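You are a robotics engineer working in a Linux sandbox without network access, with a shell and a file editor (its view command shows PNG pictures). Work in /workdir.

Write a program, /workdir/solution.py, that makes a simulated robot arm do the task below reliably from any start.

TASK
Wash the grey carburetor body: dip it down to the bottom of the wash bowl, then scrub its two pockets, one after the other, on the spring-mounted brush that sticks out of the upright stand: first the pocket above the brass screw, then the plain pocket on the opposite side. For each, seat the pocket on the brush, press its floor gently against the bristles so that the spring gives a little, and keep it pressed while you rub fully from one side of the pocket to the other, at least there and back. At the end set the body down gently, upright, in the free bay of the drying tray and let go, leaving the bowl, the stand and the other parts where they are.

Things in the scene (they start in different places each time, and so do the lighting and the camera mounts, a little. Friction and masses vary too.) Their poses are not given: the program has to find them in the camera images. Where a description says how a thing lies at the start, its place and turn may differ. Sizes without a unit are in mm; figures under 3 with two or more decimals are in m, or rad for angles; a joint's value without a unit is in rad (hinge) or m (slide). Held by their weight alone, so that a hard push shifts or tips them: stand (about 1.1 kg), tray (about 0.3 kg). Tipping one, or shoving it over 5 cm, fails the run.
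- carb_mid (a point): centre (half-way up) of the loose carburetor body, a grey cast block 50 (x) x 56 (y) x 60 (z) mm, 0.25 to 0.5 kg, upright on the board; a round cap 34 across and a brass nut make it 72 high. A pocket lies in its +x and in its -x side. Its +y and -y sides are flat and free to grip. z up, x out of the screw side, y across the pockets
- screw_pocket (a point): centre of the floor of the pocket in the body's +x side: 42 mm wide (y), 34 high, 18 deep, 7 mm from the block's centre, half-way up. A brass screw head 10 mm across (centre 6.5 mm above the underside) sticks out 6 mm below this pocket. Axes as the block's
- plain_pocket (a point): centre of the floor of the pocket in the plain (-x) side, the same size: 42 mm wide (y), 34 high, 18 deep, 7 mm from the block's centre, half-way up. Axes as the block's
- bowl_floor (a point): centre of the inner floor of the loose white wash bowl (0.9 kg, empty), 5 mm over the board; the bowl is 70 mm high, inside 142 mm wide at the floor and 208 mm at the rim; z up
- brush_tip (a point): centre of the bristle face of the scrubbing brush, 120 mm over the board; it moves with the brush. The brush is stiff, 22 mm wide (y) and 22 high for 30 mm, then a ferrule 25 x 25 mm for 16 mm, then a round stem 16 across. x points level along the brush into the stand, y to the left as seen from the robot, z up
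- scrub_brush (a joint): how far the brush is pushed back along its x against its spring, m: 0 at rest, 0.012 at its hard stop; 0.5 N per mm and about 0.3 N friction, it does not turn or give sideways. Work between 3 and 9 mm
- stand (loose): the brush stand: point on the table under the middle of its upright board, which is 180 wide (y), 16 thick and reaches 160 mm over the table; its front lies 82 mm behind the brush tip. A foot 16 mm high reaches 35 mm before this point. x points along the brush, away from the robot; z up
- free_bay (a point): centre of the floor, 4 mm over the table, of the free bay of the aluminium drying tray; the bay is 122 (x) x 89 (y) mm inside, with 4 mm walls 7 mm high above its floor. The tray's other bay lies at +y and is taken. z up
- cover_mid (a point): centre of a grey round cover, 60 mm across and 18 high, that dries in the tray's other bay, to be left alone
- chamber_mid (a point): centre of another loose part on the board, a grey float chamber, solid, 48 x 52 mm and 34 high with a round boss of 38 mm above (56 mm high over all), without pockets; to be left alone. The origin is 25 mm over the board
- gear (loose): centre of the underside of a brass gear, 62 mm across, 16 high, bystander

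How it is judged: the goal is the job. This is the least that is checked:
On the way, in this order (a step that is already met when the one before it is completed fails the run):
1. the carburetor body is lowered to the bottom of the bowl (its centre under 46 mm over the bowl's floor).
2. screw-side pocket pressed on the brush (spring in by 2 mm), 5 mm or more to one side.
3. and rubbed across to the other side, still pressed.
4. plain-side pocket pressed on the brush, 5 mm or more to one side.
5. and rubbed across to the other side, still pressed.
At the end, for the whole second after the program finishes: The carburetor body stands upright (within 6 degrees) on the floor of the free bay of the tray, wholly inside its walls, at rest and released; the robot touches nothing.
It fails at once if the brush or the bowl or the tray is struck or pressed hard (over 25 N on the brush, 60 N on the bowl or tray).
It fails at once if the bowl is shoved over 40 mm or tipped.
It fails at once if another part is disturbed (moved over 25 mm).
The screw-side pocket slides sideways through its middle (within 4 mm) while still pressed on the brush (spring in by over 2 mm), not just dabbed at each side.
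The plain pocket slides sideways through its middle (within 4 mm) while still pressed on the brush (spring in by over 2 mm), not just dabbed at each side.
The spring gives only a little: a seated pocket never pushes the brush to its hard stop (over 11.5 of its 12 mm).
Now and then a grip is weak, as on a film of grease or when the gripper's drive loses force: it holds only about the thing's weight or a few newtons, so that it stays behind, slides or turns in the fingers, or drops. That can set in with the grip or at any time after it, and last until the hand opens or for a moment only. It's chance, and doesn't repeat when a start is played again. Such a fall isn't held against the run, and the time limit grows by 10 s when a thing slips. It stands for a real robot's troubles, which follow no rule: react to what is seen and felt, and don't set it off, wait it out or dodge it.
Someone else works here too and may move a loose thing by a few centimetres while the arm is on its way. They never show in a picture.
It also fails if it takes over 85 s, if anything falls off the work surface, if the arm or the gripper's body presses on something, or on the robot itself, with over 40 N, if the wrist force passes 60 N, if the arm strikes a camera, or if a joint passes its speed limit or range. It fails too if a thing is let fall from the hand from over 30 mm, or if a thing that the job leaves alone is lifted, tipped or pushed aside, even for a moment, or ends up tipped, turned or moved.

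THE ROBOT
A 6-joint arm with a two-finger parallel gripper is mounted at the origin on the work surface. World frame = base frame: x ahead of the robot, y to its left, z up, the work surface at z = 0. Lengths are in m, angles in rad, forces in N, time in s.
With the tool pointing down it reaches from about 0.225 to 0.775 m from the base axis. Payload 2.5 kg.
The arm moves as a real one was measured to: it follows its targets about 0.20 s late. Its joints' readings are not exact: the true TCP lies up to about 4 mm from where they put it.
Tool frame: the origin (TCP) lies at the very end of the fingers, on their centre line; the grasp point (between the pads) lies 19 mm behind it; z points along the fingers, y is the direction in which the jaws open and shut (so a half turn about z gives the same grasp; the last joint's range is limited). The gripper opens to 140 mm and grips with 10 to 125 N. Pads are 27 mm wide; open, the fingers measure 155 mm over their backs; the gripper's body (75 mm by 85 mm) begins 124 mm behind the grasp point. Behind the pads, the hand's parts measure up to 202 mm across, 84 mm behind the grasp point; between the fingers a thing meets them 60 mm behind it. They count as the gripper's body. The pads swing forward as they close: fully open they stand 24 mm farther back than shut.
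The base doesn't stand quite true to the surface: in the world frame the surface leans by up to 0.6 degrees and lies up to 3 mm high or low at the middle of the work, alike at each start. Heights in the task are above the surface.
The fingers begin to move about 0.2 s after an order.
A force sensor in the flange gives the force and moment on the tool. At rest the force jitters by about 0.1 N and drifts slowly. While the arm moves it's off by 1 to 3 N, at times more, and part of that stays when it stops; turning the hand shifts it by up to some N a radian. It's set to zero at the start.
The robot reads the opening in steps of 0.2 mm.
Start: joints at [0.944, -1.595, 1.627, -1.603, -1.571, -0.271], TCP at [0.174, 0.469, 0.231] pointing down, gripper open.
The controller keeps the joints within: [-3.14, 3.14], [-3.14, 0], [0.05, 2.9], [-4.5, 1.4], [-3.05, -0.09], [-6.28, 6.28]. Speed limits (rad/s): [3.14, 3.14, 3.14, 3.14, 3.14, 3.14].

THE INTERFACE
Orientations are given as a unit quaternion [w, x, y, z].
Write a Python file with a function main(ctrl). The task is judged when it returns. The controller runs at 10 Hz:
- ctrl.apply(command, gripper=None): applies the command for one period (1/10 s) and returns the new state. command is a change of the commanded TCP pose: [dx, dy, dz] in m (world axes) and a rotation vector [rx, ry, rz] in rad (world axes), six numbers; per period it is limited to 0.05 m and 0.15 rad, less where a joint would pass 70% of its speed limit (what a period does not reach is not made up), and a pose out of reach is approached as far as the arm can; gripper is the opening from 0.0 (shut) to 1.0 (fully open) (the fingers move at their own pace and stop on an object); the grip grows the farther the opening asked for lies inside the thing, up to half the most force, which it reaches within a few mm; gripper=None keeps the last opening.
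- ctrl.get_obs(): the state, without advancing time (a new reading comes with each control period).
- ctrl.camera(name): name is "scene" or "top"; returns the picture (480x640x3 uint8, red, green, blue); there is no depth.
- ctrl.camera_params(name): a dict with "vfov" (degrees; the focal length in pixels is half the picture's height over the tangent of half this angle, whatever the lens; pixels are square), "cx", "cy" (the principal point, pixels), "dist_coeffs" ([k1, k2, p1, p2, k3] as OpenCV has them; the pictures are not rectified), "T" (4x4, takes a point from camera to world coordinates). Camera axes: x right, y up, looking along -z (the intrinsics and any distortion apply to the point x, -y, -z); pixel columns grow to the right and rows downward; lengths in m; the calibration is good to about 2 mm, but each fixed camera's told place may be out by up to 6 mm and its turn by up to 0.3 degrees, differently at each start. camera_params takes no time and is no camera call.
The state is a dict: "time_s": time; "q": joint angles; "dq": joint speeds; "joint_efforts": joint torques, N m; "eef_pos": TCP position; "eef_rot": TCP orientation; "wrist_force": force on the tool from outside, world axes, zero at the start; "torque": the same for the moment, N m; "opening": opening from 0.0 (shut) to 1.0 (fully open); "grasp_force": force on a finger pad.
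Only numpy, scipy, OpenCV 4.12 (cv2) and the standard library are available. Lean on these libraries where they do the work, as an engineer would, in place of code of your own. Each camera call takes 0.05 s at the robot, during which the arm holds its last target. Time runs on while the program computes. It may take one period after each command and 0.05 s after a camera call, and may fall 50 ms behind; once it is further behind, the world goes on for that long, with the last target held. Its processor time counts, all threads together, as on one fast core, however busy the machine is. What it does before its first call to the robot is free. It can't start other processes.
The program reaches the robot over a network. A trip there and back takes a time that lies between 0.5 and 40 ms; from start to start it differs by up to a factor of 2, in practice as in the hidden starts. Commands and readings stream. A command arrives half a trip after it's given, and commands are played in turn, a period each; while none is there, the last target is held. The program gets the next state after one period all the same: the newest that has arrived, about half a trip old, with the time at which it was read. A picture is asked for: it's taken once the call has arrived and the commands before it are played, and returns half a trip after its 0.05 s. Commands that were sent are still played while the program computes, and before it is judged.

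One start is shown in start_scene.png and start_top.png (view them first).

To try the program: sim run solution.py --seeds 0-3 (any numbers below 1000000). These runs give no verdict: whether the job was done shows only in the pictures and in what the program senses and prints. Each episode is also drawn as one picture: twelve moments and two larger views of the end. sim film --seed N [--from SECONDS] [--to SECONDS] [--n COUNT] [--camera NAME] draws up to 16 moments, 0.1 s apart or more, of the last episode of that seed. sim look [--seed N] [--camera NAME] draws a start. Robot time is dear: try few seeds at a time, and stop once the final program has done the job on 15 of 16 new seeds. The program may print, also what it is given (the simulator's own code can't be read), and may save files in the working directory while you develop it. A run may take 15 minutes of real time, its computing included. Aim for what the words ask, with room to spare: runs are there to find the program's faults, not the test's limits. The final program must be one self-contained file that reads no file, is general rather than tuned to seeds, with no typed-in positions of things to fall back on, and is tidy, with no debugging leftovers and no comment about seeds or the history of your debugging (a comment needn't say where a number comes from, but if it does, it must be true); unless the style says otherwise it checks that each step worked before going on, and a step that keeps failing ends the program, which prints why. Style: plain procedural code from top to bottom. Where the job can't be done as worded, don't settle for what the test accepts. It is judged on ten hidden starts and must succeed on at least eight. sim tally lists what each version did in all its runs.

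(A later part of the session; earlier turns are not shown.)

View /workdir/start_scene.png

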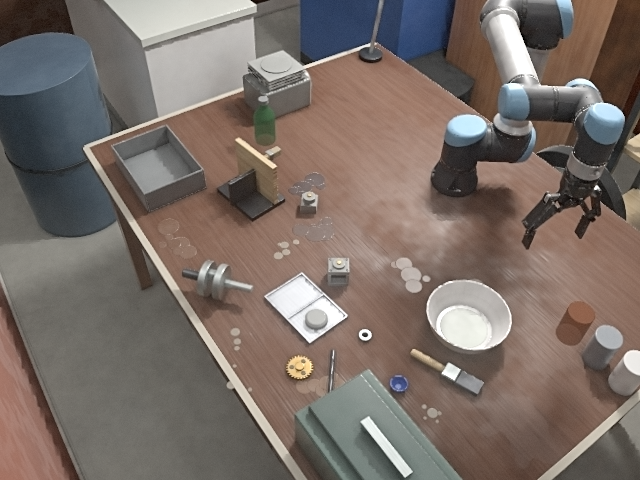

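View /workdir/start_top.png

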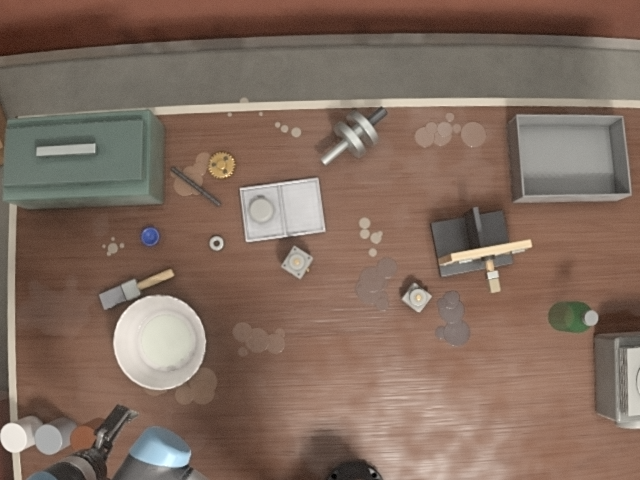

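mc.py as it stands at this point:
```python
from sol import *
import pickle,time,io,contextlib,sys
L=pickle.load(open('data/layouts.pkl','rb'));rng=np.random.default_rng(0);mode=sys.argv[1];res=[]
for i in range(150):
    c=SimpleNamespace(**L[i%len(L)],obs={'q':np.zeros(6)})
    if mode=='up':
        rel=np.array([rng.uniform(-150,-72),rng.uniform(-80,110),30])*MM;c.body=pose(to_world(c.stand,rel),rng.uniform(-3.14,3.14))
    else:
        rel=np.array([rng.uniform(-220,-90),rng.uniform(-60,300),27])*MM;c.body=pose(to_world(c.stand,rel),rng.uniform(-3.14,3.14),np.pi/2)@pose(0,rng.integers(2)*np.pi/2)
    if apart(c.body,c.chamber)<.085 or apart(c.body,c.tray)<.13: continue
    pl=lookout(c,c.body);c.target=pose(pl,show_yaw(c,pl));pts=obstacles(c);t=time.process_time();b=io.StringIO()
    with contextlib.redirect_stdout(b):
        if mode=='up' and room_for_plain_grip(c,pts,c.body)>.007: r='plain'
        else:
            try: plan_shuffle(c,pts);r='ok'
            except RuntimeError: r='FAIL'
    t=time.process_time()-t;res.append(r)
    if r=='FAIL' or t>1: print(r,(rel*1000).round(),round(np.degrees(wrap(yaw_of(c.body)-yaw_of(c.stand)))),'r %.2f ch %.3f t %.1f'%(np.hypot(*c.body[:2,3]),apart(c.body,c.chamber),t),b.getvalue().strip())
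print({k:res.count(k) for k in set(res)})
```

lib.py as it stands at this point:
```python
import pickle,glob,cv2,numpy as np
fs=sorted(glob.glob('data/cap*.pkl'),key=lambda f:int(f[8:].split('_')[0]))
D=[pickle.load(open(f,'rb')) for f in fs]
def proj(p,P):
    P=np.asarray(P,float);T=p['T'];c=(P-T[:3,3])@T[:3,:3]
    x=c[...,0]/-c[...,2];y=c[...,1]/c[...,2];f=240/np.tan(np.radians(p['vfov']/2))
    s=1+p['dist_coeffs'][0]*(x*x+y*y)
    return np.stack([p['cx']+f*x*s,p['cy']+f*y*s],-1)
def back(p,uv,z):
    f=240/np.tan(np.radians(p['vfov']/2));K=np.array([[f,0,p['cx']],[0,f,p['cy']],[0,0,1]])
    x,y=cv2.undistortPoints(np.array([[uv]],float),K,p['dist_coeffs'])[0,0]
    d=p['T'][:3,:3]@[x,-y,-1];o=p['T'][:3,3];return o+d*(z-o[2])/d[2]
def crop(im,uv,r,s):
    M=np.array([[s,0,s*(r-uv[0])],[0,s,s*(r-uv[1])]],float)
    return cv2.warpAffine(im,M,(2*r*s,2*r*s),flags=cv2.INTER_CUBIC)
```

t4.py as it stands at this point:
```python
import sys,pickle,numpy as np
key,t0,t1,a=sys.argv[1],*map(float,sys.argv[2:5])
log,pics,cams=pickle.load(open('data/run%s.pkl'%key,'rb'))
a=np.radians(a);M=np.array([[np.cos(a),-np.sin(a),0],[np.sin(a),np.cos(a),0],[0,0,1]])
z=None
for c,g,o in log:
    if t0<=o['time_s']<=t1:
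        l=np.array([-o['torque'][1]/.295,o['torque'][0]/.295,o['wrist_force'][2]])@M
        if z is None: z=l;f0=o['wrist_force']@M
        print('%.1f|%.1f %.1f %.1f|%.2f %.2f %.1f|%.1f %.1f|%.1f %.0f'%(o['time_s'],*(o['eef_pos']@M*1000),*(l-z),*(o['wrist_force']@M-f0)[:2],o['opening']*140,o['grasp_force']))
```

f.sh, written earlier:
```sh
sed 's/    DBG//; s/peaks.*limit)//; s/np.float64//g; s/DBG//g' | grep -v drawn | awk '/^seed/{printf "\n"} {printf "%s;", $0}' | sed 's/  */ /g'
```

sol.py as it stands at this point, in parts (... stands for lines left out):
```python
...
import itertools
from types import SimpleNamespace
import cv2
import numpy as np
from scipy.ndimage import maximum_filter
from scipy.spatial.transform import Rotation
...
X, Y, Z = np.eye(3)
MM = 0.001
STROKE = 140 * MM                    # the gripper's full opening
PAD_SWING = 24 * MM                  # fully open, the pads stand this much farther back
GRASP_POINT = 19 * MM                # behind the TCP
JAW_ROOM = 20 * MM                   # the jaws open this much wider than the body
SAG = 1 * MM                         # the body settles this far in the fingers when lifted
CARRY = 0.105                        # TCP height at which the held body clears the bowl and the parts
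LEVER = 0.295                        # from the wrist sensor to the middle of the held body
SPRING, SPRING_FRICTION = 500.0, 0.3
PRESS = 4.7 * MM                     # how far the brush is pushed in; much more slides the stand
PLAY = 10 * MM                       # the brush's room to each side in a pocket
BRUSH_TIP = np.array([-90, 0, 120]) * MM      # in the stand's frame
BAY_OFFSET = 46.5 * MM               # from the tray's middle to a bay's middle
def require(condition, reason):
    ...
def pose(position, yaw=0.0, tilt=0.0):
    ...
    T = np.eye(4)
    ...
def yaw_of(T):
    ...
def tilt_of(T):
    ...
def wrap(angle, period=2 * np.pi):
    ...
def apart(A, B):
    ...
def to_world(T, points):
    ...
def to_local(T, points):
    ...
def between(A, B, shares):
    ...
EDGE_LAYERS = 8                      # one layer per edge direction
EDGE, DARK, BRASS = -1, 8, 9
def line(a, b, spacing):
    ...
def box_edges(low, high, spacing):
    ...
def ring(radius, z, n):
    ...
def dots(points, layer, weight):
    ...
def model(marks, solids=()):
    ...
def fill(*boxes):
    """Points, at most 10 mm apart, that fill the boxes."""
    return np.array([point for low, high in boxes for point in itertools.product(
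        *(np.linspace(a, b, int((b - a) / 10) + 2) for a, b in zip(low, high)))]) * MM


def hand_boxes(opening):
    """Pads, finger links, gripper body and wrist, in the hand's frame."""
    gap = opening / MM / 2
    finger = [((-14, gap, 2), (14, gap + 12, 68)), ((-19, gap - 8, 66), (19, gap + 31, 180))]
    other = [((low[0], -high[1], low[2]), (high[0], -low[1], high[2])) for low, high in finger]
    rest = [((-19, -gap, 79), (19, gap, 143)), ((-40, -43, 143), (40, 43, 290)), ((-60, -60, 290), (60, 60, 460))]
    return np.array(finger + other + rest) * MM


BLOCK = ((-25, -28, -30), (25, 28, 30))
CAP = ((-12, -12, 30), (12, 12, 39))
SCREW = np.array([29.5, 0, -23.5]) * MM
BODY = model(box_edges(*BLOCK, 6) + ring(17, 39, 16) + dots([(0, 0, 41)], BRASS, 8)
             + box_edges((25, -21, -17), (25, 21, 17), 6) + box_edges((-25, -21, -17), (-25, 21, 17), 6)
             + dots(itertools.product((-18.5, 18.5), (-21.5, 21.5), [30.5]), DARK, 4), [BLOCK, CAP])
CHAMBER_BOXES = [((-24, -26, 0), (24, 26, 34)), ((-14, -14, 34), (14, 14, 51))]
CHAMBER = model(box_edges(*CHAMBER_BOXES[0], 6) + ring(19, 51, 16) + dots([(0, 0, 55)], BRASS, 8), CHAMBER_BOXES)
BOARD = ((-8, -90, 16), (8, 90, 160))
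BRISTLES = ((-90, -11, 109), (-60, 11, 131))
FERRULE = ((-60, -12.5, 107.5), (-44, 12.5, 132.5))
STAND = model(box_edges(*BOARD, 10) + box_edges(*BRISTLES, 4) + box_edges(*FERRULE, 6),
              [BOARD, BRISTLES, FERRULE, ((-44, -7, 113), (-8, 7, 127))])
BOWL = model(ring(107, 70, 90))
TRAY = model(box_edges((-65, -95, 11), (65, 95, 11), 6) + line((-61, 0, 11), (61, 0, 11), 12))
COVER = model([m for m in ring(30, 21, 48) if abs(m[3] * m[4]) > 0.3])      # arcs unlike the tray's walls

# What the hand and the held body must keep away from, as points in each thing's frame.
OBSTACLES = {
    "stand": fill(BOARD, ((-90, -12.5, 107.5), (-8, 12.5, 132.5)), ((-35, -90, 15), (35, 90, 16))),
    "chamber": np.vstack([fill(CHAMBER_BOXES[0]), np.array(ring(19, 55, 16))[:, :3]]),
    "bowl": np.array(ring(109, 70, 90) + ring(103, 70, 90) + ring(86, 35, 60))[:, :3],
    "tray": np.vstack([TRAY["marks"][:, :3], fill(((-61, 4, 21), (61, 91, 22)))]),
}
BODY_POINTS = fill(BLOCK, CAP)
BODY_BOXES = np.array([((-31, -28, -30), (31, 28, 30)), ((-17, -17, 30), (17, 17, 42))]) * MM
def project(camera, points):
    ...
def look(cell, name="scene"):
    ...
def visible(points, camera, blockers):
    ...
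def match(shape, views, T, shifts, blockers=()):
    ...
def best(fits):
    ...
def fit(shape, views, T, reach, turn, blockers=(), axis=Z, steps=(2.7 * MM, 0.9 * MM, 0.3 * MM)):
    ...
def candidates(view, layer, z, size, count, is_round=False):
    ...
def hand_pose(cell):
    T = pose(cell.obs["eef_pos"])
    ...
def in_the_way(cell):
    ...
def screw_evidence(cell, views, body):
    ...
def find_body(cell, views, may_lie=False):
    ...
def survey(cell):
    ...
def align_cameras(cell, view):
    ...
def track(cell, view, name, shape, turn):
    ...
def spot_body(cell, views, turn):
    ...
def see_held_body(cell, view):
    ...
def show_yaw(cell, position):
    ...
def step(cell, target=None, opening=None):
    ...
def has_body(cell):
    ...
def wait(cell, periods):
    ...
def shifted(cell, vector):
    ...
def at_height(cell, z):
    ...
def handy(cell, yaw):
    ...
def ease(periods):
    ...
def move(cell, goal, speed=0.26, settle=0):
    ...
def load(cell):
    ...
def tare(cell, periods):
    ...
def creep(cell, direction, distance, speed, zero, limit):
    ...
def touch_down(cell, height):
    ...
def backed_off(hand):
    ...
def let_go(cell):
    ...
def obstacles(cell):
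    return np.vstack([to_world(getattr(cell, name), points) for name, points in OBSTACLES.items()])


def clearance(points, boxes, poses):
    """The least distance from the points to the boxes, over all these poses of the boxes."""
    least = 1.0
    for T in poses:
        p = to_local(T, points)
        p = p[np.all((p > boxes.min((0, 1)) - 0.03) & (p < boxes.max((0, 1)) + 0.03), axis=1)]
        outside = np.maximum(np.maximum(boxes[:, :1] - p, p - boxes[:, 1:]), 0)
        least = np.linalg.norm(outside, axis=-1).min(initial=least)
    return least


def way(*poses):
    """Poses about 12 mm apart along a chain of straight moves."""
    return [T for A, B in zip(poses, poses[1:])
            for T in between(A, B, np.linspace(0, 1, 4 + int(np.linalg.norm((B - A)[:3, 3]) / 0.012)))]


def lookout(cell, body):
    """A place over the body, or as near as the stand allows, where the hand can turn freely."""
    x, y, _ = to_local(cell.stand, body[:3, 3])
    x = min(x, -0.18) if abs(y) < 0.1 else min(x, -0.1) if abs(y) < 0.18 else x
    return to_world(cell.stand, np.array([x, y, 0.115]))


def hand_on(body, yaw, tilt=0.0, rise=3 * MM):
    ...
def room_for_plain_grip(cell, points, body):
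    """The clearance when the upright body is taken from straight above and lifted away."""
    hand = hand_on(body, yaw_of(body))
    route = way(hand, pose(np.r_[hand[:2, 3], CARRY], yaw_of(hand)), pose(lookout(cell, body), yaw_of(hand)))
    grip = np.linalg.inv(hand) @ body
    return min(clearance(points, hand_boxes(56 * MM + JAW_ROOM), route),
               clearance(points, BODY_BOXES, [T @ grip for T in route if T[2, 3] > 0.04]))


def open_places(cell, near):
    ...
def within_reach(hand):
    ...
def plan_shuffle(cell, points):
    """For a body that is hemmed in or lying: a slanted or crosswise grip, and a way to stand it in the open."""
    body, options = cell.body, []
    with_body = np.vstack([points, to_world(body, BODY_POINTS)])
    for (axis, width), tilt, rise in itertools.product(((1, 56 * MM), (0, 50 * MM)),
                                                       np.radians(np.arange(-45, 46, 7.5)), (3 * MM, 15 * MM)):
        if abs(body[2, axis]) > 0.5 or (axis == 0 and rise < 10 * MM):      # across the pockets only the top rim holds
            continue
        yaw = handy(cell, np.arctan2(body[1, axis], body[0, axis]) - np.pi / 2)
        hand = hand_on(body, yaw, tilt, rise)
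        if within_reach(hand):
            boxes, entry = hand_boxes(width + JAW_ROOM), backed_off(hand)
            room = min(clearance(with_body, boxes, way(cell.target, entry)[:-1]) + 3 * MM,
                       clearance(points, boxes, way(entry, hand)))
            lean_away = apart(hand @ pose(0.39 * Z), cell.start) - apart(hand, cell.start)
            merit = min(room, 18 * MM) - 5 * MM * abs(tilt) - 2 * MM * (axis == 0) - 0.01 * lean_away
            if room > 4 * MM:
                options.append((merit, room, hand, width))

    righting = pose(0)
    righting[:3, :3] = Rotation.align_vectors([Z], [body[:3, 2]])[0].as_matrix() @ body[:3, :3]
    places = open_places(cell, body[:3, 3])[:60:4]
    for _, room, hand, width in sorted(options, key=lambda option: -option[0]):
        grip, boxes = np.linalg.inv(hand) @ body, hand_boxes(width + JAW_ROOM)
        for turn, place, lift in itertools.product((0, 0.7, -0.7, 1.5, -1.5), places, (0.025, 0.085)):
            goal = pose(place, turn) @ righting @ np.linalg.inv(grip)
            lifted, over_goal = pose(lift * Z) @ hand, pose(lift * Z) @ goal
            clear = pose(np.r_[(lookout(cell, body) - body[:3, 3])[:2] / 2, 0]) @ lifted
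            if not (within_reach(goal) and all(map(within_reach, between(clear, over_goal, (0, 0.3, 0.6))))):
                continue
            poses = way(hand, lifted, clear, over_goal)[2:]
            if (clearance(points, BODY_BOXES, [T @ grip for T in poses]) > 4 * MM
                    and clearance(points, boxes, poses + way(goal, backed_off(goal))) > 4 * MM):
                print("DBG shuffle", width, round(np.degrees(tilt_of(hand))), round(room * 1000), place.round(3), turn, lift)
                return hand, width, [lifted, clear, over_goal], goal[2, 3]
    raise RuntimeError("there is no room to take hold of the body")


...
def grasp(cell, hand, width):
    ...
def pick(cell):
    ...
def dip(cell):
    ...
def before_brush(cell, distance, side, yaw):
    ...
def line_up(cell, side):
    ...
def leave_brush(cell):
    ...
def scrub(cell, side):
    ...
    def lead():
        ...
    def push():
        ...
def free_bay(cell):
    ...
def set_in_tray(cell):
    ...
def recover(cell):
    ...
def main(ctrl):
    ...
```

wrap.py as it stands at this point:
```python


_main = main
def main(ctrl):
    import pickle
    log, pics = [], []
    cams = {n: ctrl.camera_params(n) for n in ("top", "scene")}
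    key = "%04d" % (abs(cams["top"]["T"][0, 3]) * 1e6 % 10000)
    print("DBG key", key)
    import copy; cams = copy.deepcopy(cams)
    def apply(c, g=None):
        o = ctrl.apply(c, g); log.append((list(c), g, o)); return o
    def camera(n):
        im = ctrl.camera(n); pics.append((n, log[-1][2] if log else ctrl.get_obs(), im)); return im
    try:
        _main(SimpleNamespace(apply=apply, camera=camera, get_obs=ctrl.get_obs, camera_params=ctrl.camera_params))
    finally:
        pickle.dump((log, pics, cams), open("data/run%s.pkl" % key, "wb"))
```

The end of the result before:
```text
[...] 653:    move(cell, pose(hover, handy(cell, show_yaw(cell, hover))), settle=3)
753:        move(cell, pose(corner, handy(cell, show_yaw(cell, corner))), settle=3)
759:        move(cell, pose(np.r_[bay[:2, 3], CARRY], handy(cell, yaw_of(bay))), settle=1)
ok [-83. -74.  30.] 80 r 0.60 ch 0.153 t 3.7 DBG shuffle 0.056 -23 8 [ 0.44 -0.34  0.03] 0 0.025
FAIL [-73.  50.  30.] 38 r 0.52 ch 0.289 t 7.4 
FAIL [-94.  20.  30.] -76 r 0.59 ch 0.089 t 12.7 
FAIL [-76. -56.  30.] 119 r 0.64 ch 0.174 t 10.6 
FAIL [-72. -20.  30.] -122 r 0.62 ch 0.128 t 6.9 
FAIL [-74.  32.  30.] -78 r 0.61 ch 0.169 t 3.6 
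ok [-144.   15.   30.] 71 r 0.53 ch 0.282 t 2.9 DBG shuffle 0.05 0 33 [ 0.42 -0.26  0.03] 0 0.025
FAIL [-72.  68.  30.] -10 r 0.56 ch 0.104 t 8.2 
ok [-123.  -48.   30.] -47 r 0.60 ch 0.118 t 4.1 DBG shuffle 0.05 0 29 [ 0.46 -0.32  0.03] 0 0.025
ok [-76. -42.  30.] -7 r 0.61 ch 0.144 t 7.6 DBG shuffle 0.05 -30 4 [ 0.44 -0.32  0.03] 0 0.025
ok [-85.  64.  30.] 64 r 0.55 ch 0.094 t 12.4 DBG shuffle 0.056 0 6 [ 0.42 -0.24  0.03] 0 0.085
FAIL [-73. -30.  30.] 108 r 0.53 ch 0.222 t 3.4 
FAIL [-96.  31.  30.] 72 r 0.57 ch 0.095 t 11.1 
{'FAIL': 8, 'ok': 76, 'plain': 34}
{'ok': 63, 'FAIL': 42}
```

```bash
cd /workdir; python3 - <<'E'
exec(open('ed.py').read())
rep('''    """The least distance from the points to the boxes, over all these poses of the boxes."""
    least = 1.0
    for T in poses:
''','''    """The least distance from the points to the boxes over all these poses; 0 if it is too little."""
    least = 0.03
    for T in poses:
''')
rep('''initial=least)
''','''initial=least)
        if least < 4 * MM:
            return 0.0
''')
between('def way(','def lookout','''def way(*poses):
    """Poses about 12 mm or 0.15 rad apart along a chain of straight moves."""
    for A, B in zip(poses, poses[1:]):
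        count = max(np.linalg.norm((B - A)[:3, 3]) / 0.012, np.linalg.norm((B - A)[:3, :3]) / 0.2, 1)
        yield from between(A, B, np.linspace(0, 1, int(count) + 2)[1:])


''')
rep('''    route = way(hand, pose(np.r_[hand[:2, 3], CARRY], yaw_of(hand)), pose(lookout(cell, body), yaw_of(hand)))
''','''    route = [hand, *way(hand, pose(np.r_[hand[:2, 3], CARRY], yaw_of(hand)), pose(lookout(cell, body), yaw_of(hand)))]
''')
between('            room = min(clearance(with_body','            lean_away','''            room = clearance(points, boxes, way(entry, hand))
            room = room and min(room, clearance(with_body, boxes, way(cell.target, entry)) * 1.5)
''')
rep('if room > 4 * MM:','if room:')
between('    places = open_places(cell, body[:3, 3])[:60','    raise RuntimeError("there is no room','''    places = open_places(cell, body[:3, 3])[:80:5]
    for _, hand, width in sorted(options, key=lambda option: -option[0])[:8]:
        grip, boxes = np.linalg.inv(hand) @ body, hand_boxes(width + JAW_ROOM)
        for turn, lift, place in itertools.product((0, 0.8, -0.8, 1.5, -1.5), (0.025, 0.085), places):
            goal = pose(place, turn) @ righting @ np.linalg.inv(grip)
            lifted, over_goal = pose(lift * Z) @ hand, pose(lift * Z) @ goal
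            halfway = pose(np.r_[(place - body[:3, 3])[:2] / 2, 0]) @ lifted
            route = [lifted, halfway, over_goal]
            if (within_reach(goal) and all(map(within_reach, between(halfway, over_goal, (0, 0.3, 0.6))))
                    and clearance(points, BODY_BOXES, (T @ grip for T in way(hand, *route)))
                    and clearance(points, boxes, way(hand, *route, goal, backed_off(goal)))):
                print("DBG shuffle", width, round(np.degrees(tilt_of(hand))), place.round(3), turn, lift)
                return hand, width, route, goal[2, 3]
''')
rep('options.append((merit, room, hand, width))','options.append((merit, hand, width))')
rep('''    return np.vstack([to_world(getattr(cell, name), points) for name, points in OBSTACLES.items()])''','''    points = np.vstack([to_world(getattr(cell, name), points) for name, points in OBSTACLES.items()])
    return points[np.linalg.norm(points - cell.body[:3, 3], axis=1) < 0.3]''')
rep('''"stand": fill(BOARD, ''','''"stand": fill(((-8, -90, 16), (-8, 90, 160)), ((8, -90, 16), (8, 90, 160)),
                  ''')
rep('((-35, -90, 15), (35, 90, 16))','((-35, -90, 16), (85, 90, 16))')
rep('int((b - a) / 10) + 2)','int(np.ceil((b - a) / 10)) + 1)')
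rep('fill(((-61, 4, 21), (61, 91, 22)))','fill(((-61, 4, 22), (61, 91, 22)))')
save()
E
python3 mc.py up; python3 mc.py lie | tail -40
```

```text
ok [-83. -74.  30.] 80 r 0.60 ch 0.153 t 1.2 DBG shuffle 0.056 -7 [ 0.44 -0.34  0.03] 0 0.025
FAIL [-73.  50.  30.] 38 r 0.52 ch 0.289 t 1.1 
FAIL [-75. -10.  30.] 13 r 0.57 ch 0.156 t 1.0 
FAIL [-76. -56.  30.] 119 r 0.64 ch 0.174 t 1.2 
FAIL [-72. -20.  30.] -122 r 0.62 ch 0.128 t 0.6 
FAIL [-74.  32.  30.] -78 r 0.61 ch 0.169 t 0.7 
FAIL [-72.  68.  30.] -10 r 0.56 ch 0.104 t 0.9 
FAIL [-79.  10.  30.] 124 r 0.64 ch 0.328 t 0.8 
ok [-76. -42.  30.] -7 r 0.61 ch 0.144 t 2.9 DBG shuffle 0.05 -38 [ 0.44 -0.32  0.03] 0 0.025
FAIL [-73. -30.  30.] 108 r 0.53 ch 0.222 t 0.4 
{'ok': 76, 'plain': 34, 'FAIL': 8}
FAIL [-106.  -29.   27.] 62 r 0.58 ch 0.291 t 0.4 
FAIL [-191.   70.   27.] 3 r 0.43 ch 0.108 t 0.3 
FAIL [-150.  -19.   27.] -47 r 0.55 ch 0.141 t 0.4 
FAIL [-129.  236.   27.] 162 r 0.47 ch 0.114 t 0.4 
FAIL [-165.  293.   27.] -161 r 0.35 ch 0.183 t 0.3 
FAIL [-155.  211.   27.] 141 r 0.40 ch 0.113 t 0.4 
FAIL [-120.  145.   27.] -158 r 0.51 ch 0.146 t 0.4 
FAIL [-210.  111.   27.] -34 r 0.38 ch 0.094 t 0.4 
FAIL [-144.  -46.   27.] 113 r 0.51 ch 0.242 t 0.3 
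FAIL [-90.  66.  27.] -126 r 0.51 ch 0.217 t 0.1 
FAIL [-122.   98.   27.] 21 r 0.42 ch 0.097 t 0.4 
FAIL [-108.  143.   27.] -19 r 0.51 ch 0.143 t 0.4 
FAIL [-103.  -29.   27.] 64 r 0.55 ch 0.172 t 0.4 
FAIL [-197.  183.   27.] -66 r 0.33 ch 0.104 t 0.4 
FAIL [-217.   -1.   27.] 179 r 0.40 ch 0.096 t 0.3 
FAIL [-117.  140.   27.] -58 r 0.50 ch 0.174 t 0.3 
FAIL [-145.   82.   27.] 171 r 0.47 ch 0.197 t 0.4 
FAIL [-100.   -5.   27.] 69 r 0.55 ch 0.297 t 0.1 
FAIL [-103.   63.   27.] -60 r 0.57 ch 0.147 t 0.3 
FAIL [-211.  -54.   27.] 27 r 0.46 ch 0.131 t 0.4 
FAIL [-93. -21.  27.] -34 r 0.55 ch 0.255 t 0.2 
FAIL [-123.  -29.   27.] -32 r 0.58 ch 0.138 t 0.3 
FAIL [-219.   56.   27.] 160 r 0.45 ch 0.276 t 0.3 
FAIL [-145.  294.   27.] 111 r 0.40 ch 0.281 t 0.3 
FAIL [-104.  167.   27.] -19 r 0.48 ch 0.095 t 0.3 
FAIL [-121.  -20.   27.] 31 r 0.57 ch 0.144 t 0.4 
FAIL [-140.  190.   27.] 26 r 0.51 ch 0.206 t 0.4 
FAIL [-125.  127.   27.] 21 r 0.52 ch 0.222 t 0.3 
FAIL [-190.  190.   27.] 54 r 0.37 ch 0.115 t 0.3 
FAIL [-195.  290.   27.] 54 r 0.34 ch 0.096 t 0.3 
FAIL [-186.   -4.   27.] 110 r 0.53 ch 0.296 t 0.3 
FAIL [-106.  262.   27.] -167 r 0.47 ch 0.180 t 0.3 
FAIL [-195.  -18.   27.] 42 r 0.47 ch 0.295 t 0.3 
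FAIL [-113.   83.   27.] -84 r 0.51 ch 0.087 t 0.4 
FAIL [-173.  148.   27.] -4 r 0.45 ch 0.154 t 0.3 
FAIL [-176.   49.   27.] 54 r 0.54 ch 0.277 t 0.3 
FAIL [-106.  279.   27.] -91 r 0.51 ch 0.137 t 0.4 
FAIL [-103.  286.   27.] 77 r 0.42 ch 0.115 t 0.3 
FAIL [-201.  -55.   27.] 13 r 0.54 ch 0.117 t 0.3 
{'FAIL': 79, 'ok': 26}
```

```bash
cd /workdir; python3 - <<'E'
exec(open('ed.py').read())
rep('''        if within_reach(hand):
            boxes, entry''','''        if within_reach(hand) and abs(tilt_of(righting @ np.linalg.inv(body) @ hand)) < 0.93:
            boxes, entry''')
r='''    righting = pose(0)
    righting[:3, :3] = Rotation.align_vectors([Z], [body[:3, 2]])[0].as_matrix() @ body[:3, :3]
'''
rep(r,'')
rep('''    with_body = np''',r+'''    with_body = np''')
s=s.replace('righting','upright')
save()
w=open('wrap.py').read().replace('''        o = ctrl.apply(c, g)''','''        t = log[-1][2]["time_s"] if log else 0
        T = {"4274": 10.0, "6600": 27.0, "4690": 17.5, "3771": 31.0}.get(key, 1e9)
        if T <= t < T + 0.25: g = 57 / 140
        elif T + 0.25 <= t < T + 0.36 and g is None: g = 0.0
        o = ctrl.apply(c, g)''')
open('inj.py','w').write(s+w)
E
python3 mc.py lie | tail -1; sim run inj.py --seeds 0,1,17,6 | tee out.txt | sh f.sh; grep drawn out.txt
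```

```text
{'FAIL': 43, 'ok': 62}

seed 0: ran (62.38 s, 0.74 s of it while the program computed); : {'wrist_N': 14.17, 'joint_speed': 0.61}; printed:; key 4274; survey [0.61 0.6 0.49 0.24 0.09] [-15. -2.1]; body [0.48 0.46 0.28 0.25] [0.423 0.031 0.03 ] -95; chamber 0.44 screw 4.6; align 0.33 [5.7 1.5]; track stand 0.44 [0.3 0. ] 0.0; spot [((0.4), [-0.0, -1.0]), ((0.0), [-57.0, -12.0]), ((0.4), [-0.0, -1.0])]; room 21; spot [((0.43), [1.0, 1.0]), ((0.43), [1.0, 1.0])]; 8.4 s, dip: the grip has gone weak; track stand 0.44 [0. 0.] 0.0; spot [((0.4), [0.0, 0.0]), ((0.0), [-57.0, -12.0]), ((0.4), [0.0, 0.0])]; room 20; spot [((0.43), [0.0, 1.0]), ((0.43), [0.0, 1.0])]; held 0.38 0.38 [0.9 0.6] -0.5; track bowl 0.58 [0. 0.6] 0.0; touch 0.7; 23.2 s, dip: done; held 0.35 0.37 [1.8 3.9] 4.5; screw 7.6; track stand 0.46 [0. 0.] 0.0; wall 10.4; floor -1.3; rub [2.6 2.6]; rub [1.9 2.6]; rub [1.9 2.6]; rub [1.9 2.6]; 38.6 s, screw pocket: done; held 0.36 0.38 [0. 1.8] -4.0; screw 8.1; track stand 0.46 [0.3 0.6] 0.0; wall 9.4; floor -0.8; rub [2.6 2.6]; rub [2. 2.6]; rub [2. 2.7]; rub [1.9 2.6]; 54.3 s, plain pocket: done; held 0.35 0.36 [-0.9 0. ] -3.7; track tray 0.59 [0. 1.2] 0.2; track tray 0.54 [0.3 0.9] 0.0; touch 0.9; spot [((0.34), [0.0, 0.0]), ((0.34), [0.0, 0.0])]; bay [ 0.2 -0.6 0.8]; 61.0 s, tray: done;
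seed 1: stopped at 39.32 s: the force at the wrist passed 60 N (39.32 s, 2.27 s of it while the program computed); : {'wrist_N': 67.39, 'joint_speed': 0.55}; printed:; key 6600; survey [0.61 0.55 0.46 0.27 0.1 ] [ 9.6 -3.9]; body [0.39 0.39 0.25 0.25] [ 0.517 -0.129 0.03 ] 130; chamber 0.38 screw -1.7; align 0.32 [ 0.6 -9.6]; track stand 0.46 [0. 1.8] -0.2; spot [((0.39), [1.0, 1.0]), ((0.14), [-18.0, 4.0]), ((0.4), [1.0, 1.0])]; room 30; spot [((0.41), [-1.0, 1.0]), ((0.41), [-2.0, 0.0])]; held 0.42 0.42 [ 0.3 -4.2] -0.1; track bowl 0.63 [-0.3 -1.5] 0.0; touch -0.3; 16.4 s, dip: done; held 0.34 0.35 [0.9 0.9] 5.7; screw 4.4; track stand 0.49 [0. 0.] 0.0; wall 8.5; floor 0.6; rub [1.8 2.6]; 27.4 s, screw pocket: the grip has gone weak; body [0.31 0.3 0.25 0.24] [ 0.381 -0.561 0.028] -54; track stand 0.43 [-73.2 -0.9] -4.5; spot [((0.34), [-26.0, -52.0]), ((0.31), [-18.0, -52.0]), ((0.35), [-31.0, -60.0])]; room 30; shuffle 0.05 -38 [ 0.32 -0.5 0.03] 0 0.025;
seed 17: ran (84.28 s, 2.08 s of it while the program computed); : {'wrist_N': 13.01, 'joint_speed': 0.46}; printed:; key 4690; survey [0.58 0.54 0.44 0.26 0.11] [13.8 -5.4]; body [0.42 0.42 0.23 0.22] [ 0.424 -0.066 0.03 ] -77; chamber 0.4 screw 2.2; align 0.51 [ 0.6 -2.4]; track stand 0.43 [ 0.3 -2.1] 0.0; spot [((0.37), [1.0, -1.0]), ((0.09), [-49.0, -6.0]), ((0.37), [1.0, -0.0])]; room 28; spot [((0.38), [-0.0, 0.0]), ((0.38), [0.0, 0.0])]; held 0.42 0.42 [-0.3 -0.6] -0.4; track bowl 0.63 [0. 0.] 0.0; touch 0.9; 15.5 s, dip: done; 17.8 s, screw pocket: the grip has gone weak; body [0.44 0.36 0.35 0.31] [ 0.355 -0.287 0.026] -122; track stand 0.45 [0.3 0.6] -0.2; spot [((0.47), [0.0, -0.0]), ((0.41), [-2.0, -2.0]), ((0.47), [-1.0, -2.0])]; room 30; shuffle 0.056 -38 [ 0.36 -0.28 0.03] 0 0.025; spot [((0.49), [0.0, -1.0]), ((0.49), [0.0, -1.0])]; touch -4.8; track stand 0.44 [-0.3 -0.3] -0.6; spot [((0.42), [1.0, 2.0]), ((0.32), [0.0, 2.0]), ((0.4), [1.0, 1.0])]; room 30; spot [((0.43), [0.0, 0.0]), ((0.43), [0.0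, 0.0])]; held 0.32 0.34 [0. 3.] 8.5; screw 11.9; track stand 0.45 [-0.3 -0.3] 0.0; wall 11.4; floor 2.0; rub [2.6 2.8]; rub [2. 2.7]; rub [2. 2.8]; rub [2. 2.8]; 61.1 s, screw pocket: done; held 0.33 0.34 [3. 2.7] -7.3; screw 12.5; track stand 0.44 [0.6 1.2] 0.0; wall 9.4; floor 0.4; rub [2.7 2.8]; rub [2.1 2.8]; rub [2.1 2.8]; rub [2. 2.7]; 76.3 s, plain pocket: done; held 0.38 0.39 [3. 3.] -0.8; track tray 0.56 [0. 0.] -0.3; track tray 0.51 [0.3 0.3] 0.3; touch 3.5; spot [((0.35), [0.0, 4.0]), ((0.35), [0.0, 4.0])]; bay [4.2 0.2 3.3]; 82.9 s, tray: done;
seed 6: ran (80.71 s, 3.7 s of it while the program computed); : {'wrist_N': 9.71, 'joint_speed': 0.67}; printed:; key 3771; survey [0.62 0.53 0.43 0.23 0.08] [7.5 2.7]; body [0.41 0.39 0.23 0.22] [0.548 0.092 0.03 ] -39; chamber 0.36 screw -5.3; align 0.35 [-0.6 2.4]; track stand 0.38 [ 0. -0.6] 0.2; spot [((0.31), [0.0, 0.0]), ((0.05), [-45.0, -11.0]), ((0.31), [0.0, 0.0])]; room 30; spot [((0.28), [0.0, 1.0]), ((0.28), [0.0, 1.0])]; held 0.39 0.39 [-0.3 -1.5] 1.7; track bowl 0.56 [1.5 1.5] 0.0; touch -2.4; 14.4 s, dip: done; held 0.29 0.29 [ 0. -1.2] 2.8; screw 6.0; track stand 0.38 [0. 0.6] 0.0; wall 8.4; floor -1.2; rub [2.6 2.7]; rub [2.1 2.6]; rub [2.1 2.7]; rub [2.1 2.6]; 29.5 s, screw pocket: done; 31.3 s, plain pocket: the grip has gone weak; body [0.45 0.31 0.31 0.28] [ 0.434 -0.251 0.026] -103; track stand 0.4 [-0.3 0.3] -0.4; spot [((0.4), [1.0, 2.0]), ((0.32), [-2.0, -10.0]), ((0.4), [1.0, 2.0])]; room 30; shuffle 0.056 -38 [ 0.44 -0.24 0.03] 0 0.025; spot [((0.42), [-0.0, -0.0]), ((0.42), [-0.0, -0.0])]; 46.4 s, plain pocket: the grip has gone weak; body [0.45 0.31 0.3 0.27] [ 0.435 -0.25 0.026] -105; track stand 0.4 [0. 0.] 0.0; spot [((0.4), [2.0, 1.0]), ((0.3), [-0.0, 0.0]), ((0.39), [2.0, 0.0])]; room 30; shuffle 0.056 -38 [ 0.44 -0.24 0.03] 0 0.025; spot [((0.41), [0.0, -0.0]), ((0.41), [0.0, -0.0])]; touch -3.0; track stand 0.39 [0. 0.] 0.0; spot [((0.33), [2.0, 3.0]), ((0.0), [-30.0, -30.0]),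 ((0.32), [1.0, 3.0])]; room 30; spot [((0.31), [0.0, 0.0]), ((0.31), [0.0, 0.0])]; 77.5 s, plain pocket: the grip has gone weak; giving up: the step 'plain pocket' failed three times;4 run;seed 0 drawn, picture: /workdir/pics/film_90_0.png
seed 1 drawn, picture: /workdir/pics/film_90_1.png
seed 6 drawn, picture: /workdir/pics/film_90_6.png
seed 17 drawn, picture: /workdir/pics/film_90_17.png
```

```bash
cd /workdir; python3 - <<'E'
from lib import *
rows=[]
for key,c,t in (('6600',(.55,-.2,.03),28),('4690',(.38,-.27,.03),18),('3771',(.44,-.24,.03),32)):
    log,pics,cams=pickle.load(open('data/run%s.pkl'%key,'rb'))
    r=[crop(im,proj(cams[n],c),53,3) for n,o,im in pics if o['time_s']>t][:6]
    while len(r)<6:r.append(r[0]*0)
    rows.append(np.hstack(r))
cv2.imwrite('z.png',np.vstack(rows)[:,:,::-1])
E
python3 t4.py 3771 45.4 47.5 0; echo; python3 t4.py 3771 76.5 78 0; echo; python3 t4.py 4274 7.8 9 0;  echo; python3 t4.py 6600 27 29 2
```

View /workdir/z.png

View /workdir/pics/film_90_17.png

```text
45.4|435.7 -247.1 27.2|0.00 0.00 0.0|0.0 0.0|76.0 0
45.5|436.5 -243.7 22.6|-0.02 -0.01 0.4|-0.8 -0.0|76.0 0
45.6|437.0 -241.6 19.8|-0.05 -0.01 0.3|-0.1 0.2|76.0 0
45.7|437.3 -240.7 18.6|-0.02 0.00 0.6|-0.3 0.2|76.0 0
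45.8|437.4 -240.4 18.2|-0.06 -0.04 0.5|-0.6 -0.2|76.0 0
45.9|437.4 -240.3 18.0|-0.08 -0.01 0.5|-0.3 -0.3|60.3 0
46.0|437.4 -240.2 18.0|-0.05 -0.03 0.6|-0.2 -0.2|60.1 0
46.1|437.6 -240.2 18.2|0.60 3.66 6.2|-1.3 0.2|54.5 62
46.2|437.6 -240.3 18.2|1.07 1.67 2.0|0.3 1.1|54.5 63
46.3|437.6 -240.3 18.0|1.21 0.21 0.9|0.2 -0.2|55.7 16
46.4|437.5 -240.2 18.1|0.82 -0.95 -0.8|0.3 -0.1|55.7 12
46.5|437.5 -240.2 19.5|0.63 -0.69 -0.5|-0.0 -0.2|55.7 11
46.6|437.5 -240.2 20.7|0.53 -0.62 -0.5|-0.1 0.0|55.7 11
46.7|437.5 -240.2 21.2|0.54 -0.68 -0.7|-0.1 -0.0|55.7 11
46.8|437.5 -240.2 21.4|0.57 -0.70 -0.7|-0.0 -0.1|55.7 11
46.9|437.5 -240.2 21.5|0.64 -0.49 -0.1|-0.1 -0.4|55.7 11
47.0|437.5 -240.2 21.2|0.43 0.35 1.0|-0.6 -0.4|55.7 11
47.1|437.5 -240.3 20.9|0.45 0.36 1.1|-0.5 -0.2|55.7 11
47.2|437.5 -240.2 20.8|0.42 0.38 1.2|-0.5 -0.4|55.7 12
47.3|437.5 -240.2 20.7|0.42 0.41 1.3|-0.4 -0.3|55.7 12
47.4|437.4 -240.2 20.6|-0.10 -0.04 0.1|-0.4 -0.3|61.9 0

76.5|441.8 -237.8 25.6|0.00 0.00 0.0|0.0 0.0|76.0 0
76.6|441.7 -237.8 19.9|-0.01 0.06 0.4|-0.2 0.2|76.0 0
76.7|441.7 -237.7 16.3|-0.01 0.12 -0.0|-0.7 0.6|76.0 0
76.8|441.7 -237.7 14.8|-0.01 0.02 -0.0|-0.0 0.3|76.0 0
76.9|441.7 -237.7 14.3|-0.02 0.03 0.0|-0.0 0.1|76.0 0
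77.0|441.7 -237.8 14.1|0.00 0.02 0.1|-0.1 -0.1|60.3 0
77.1|441.7 -237.8 14.0|-0.01 0.03 0.3|-0.1 -0.1|60.1 0
77.2|442.0 -238.0 14.4|0.01 0.18 4.5|-1.2 -0.1|54.7 65
77.3|442.0 -238.0 14.3|-0.20 0.13 4.7|-1.0 0.1|54.7 65
77.4|442.0 -238.0 14.3|1.58 -0.54 0.9|1.5 -0.8|55.1 43
77.5|441.9 -237.9 14.3|1.22 -0.56 -1.0|0.4 -0.6|55.5 22
77.6|441.7 -237.7 15.3|0.66 -0.13 -2.1|0.2 -0.1|55.5 21
77.7|441.7 -237.7 16.5|0.44 -0.05 -2.0|-0.0 0.4|55.5 21
77.8|441.7 -237.7 17.1|0.55 -0.08 -2.0|0.2 0.4|55.5 20
77.9|441.7 -237.7 17.3|0.74 -0.24 -2.0|0.4 0.1|55.5 20
78.0|441.7 -237.7 17.3|0.19 0.16 0.0|-0.4 0.4|55.5 20

7.8|428.6 31.2 14.3|0.00 0.00 0.0|0.0 0.0|76.0 0
7.9|428.6 31.2 14.2|0.01 -0.04 -0.3|0.4 0.1|60.3 0
8.0|428.6 31.2 14.1|-0.02 -0.03 -0.2|0.0 -0.2|60.1 0
8.1|428.9 31.2 14.3|-0.40 0.01 4.9|-0.8 0.0|54.7 64
8.2|428.9 31.2 14.3|-0.55 0.06 5.5|-0.8 0.1|54.7 64
8.3|428.9 31.2 14.3|1.24 -0.16 1.6|0.6 -0.4|55.1 40
8.4|428.8 31.2 14.3|1.24 -0.21 -1.0|0.8 -0.4|55.5 23
8.5|428.5 31.3 15.4|0.55 -0.11 -2.4|0.4 0.1|55.5 22
8.6|428.5 31.3 16.5|0.27 -0.07 -2.7|0.2 -0.4|55.5 21
8.7|428.5 31.3 17.1|0.35 -0.11 -2.3|0.4 -0.2|55.5 21
8.8|428.6 31.3 17.3|0.60 -0.11 -2.4|0.3 -0.2|55.5 21
8.9|428.6 31.2 17.3|-0.15 -0.01 -0.6|-0.7 -0.0|55.5 21

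27.1|576.0 -218.0 104.9|0.00 0.00 0.0|0.0 0.0|54.9 62
27.2|576.0 -214.7 104.9|-0.04 0.05 -0.2|0.2 -0.5|54.9 62
27.3|576.0 -211.5 104.9|-0.11 0.10 -0.2|-0.3 -0.5|54.9 62
27.4|576.3 -209.0 105.2|2.36 0.40 4.3|2.1 -0.1|56.9 0
27.5|576.3 -207.2 105.4|2.39 0.60 3.9|2.1 0.1|56.9 0
27.6|574.3 -206.5 105.4|3.08 0.08 4.0|3.1 0.9|36.8 1
27.7|568.7 -206.2 105.6|6.23 0.41 5.4|6.3 -0.3|18.9 62
27.8|557.6 -206.1 105.7|5.49 0.63 3.7|5.5 0.0|18.9 62
27.9|542.7 -206.1 105.6|5.59 0.50 1.1|5.9 0.5|18.9 62
28.0|526.8 -206.1 105.4|4.11 0.49 -0.1|4.2 0.4|18.9 61
28.1|513.0 -206.0 105.3|3.13 0.33 -1.9|2.9 0.4|18.9 61
28.2|503.7 -205.9 105.2|3.13 0.34 -2.1|3.0 0.6|18.9 61
28.3|499.2 -205.8 105.2|3.75 0.30 -1.9|3.5 0.1|18.9 61
28.4|497.6 -206.0 105.4|2.24 0.52 4.2|2.6 0.2|39.2 0
28.5|496.9 -206.0 105.5|2.21 0.58 4.2|2.4 0.0|64.3 0
28.6|496.6 -205.9 105.6|2.27 0.56 3.7|2.5 -0.1|76.0 0
28.7|496.2 -205.9 107.8|2.29 0.54 2.9|2.4 0.1|76.0 0
28.8|495.6 -205.9 115.0|2.30 0.58 3.2|2.3 0.3|76.0 0
28.9|494.7 -206.0 128.0|2.30 0.55 3.8|2.4 0.4|76.0 0
29.0|493.6 -206.2 145.4|2.24 0.57 4.0|2.3 -0.2|76.0 0
```

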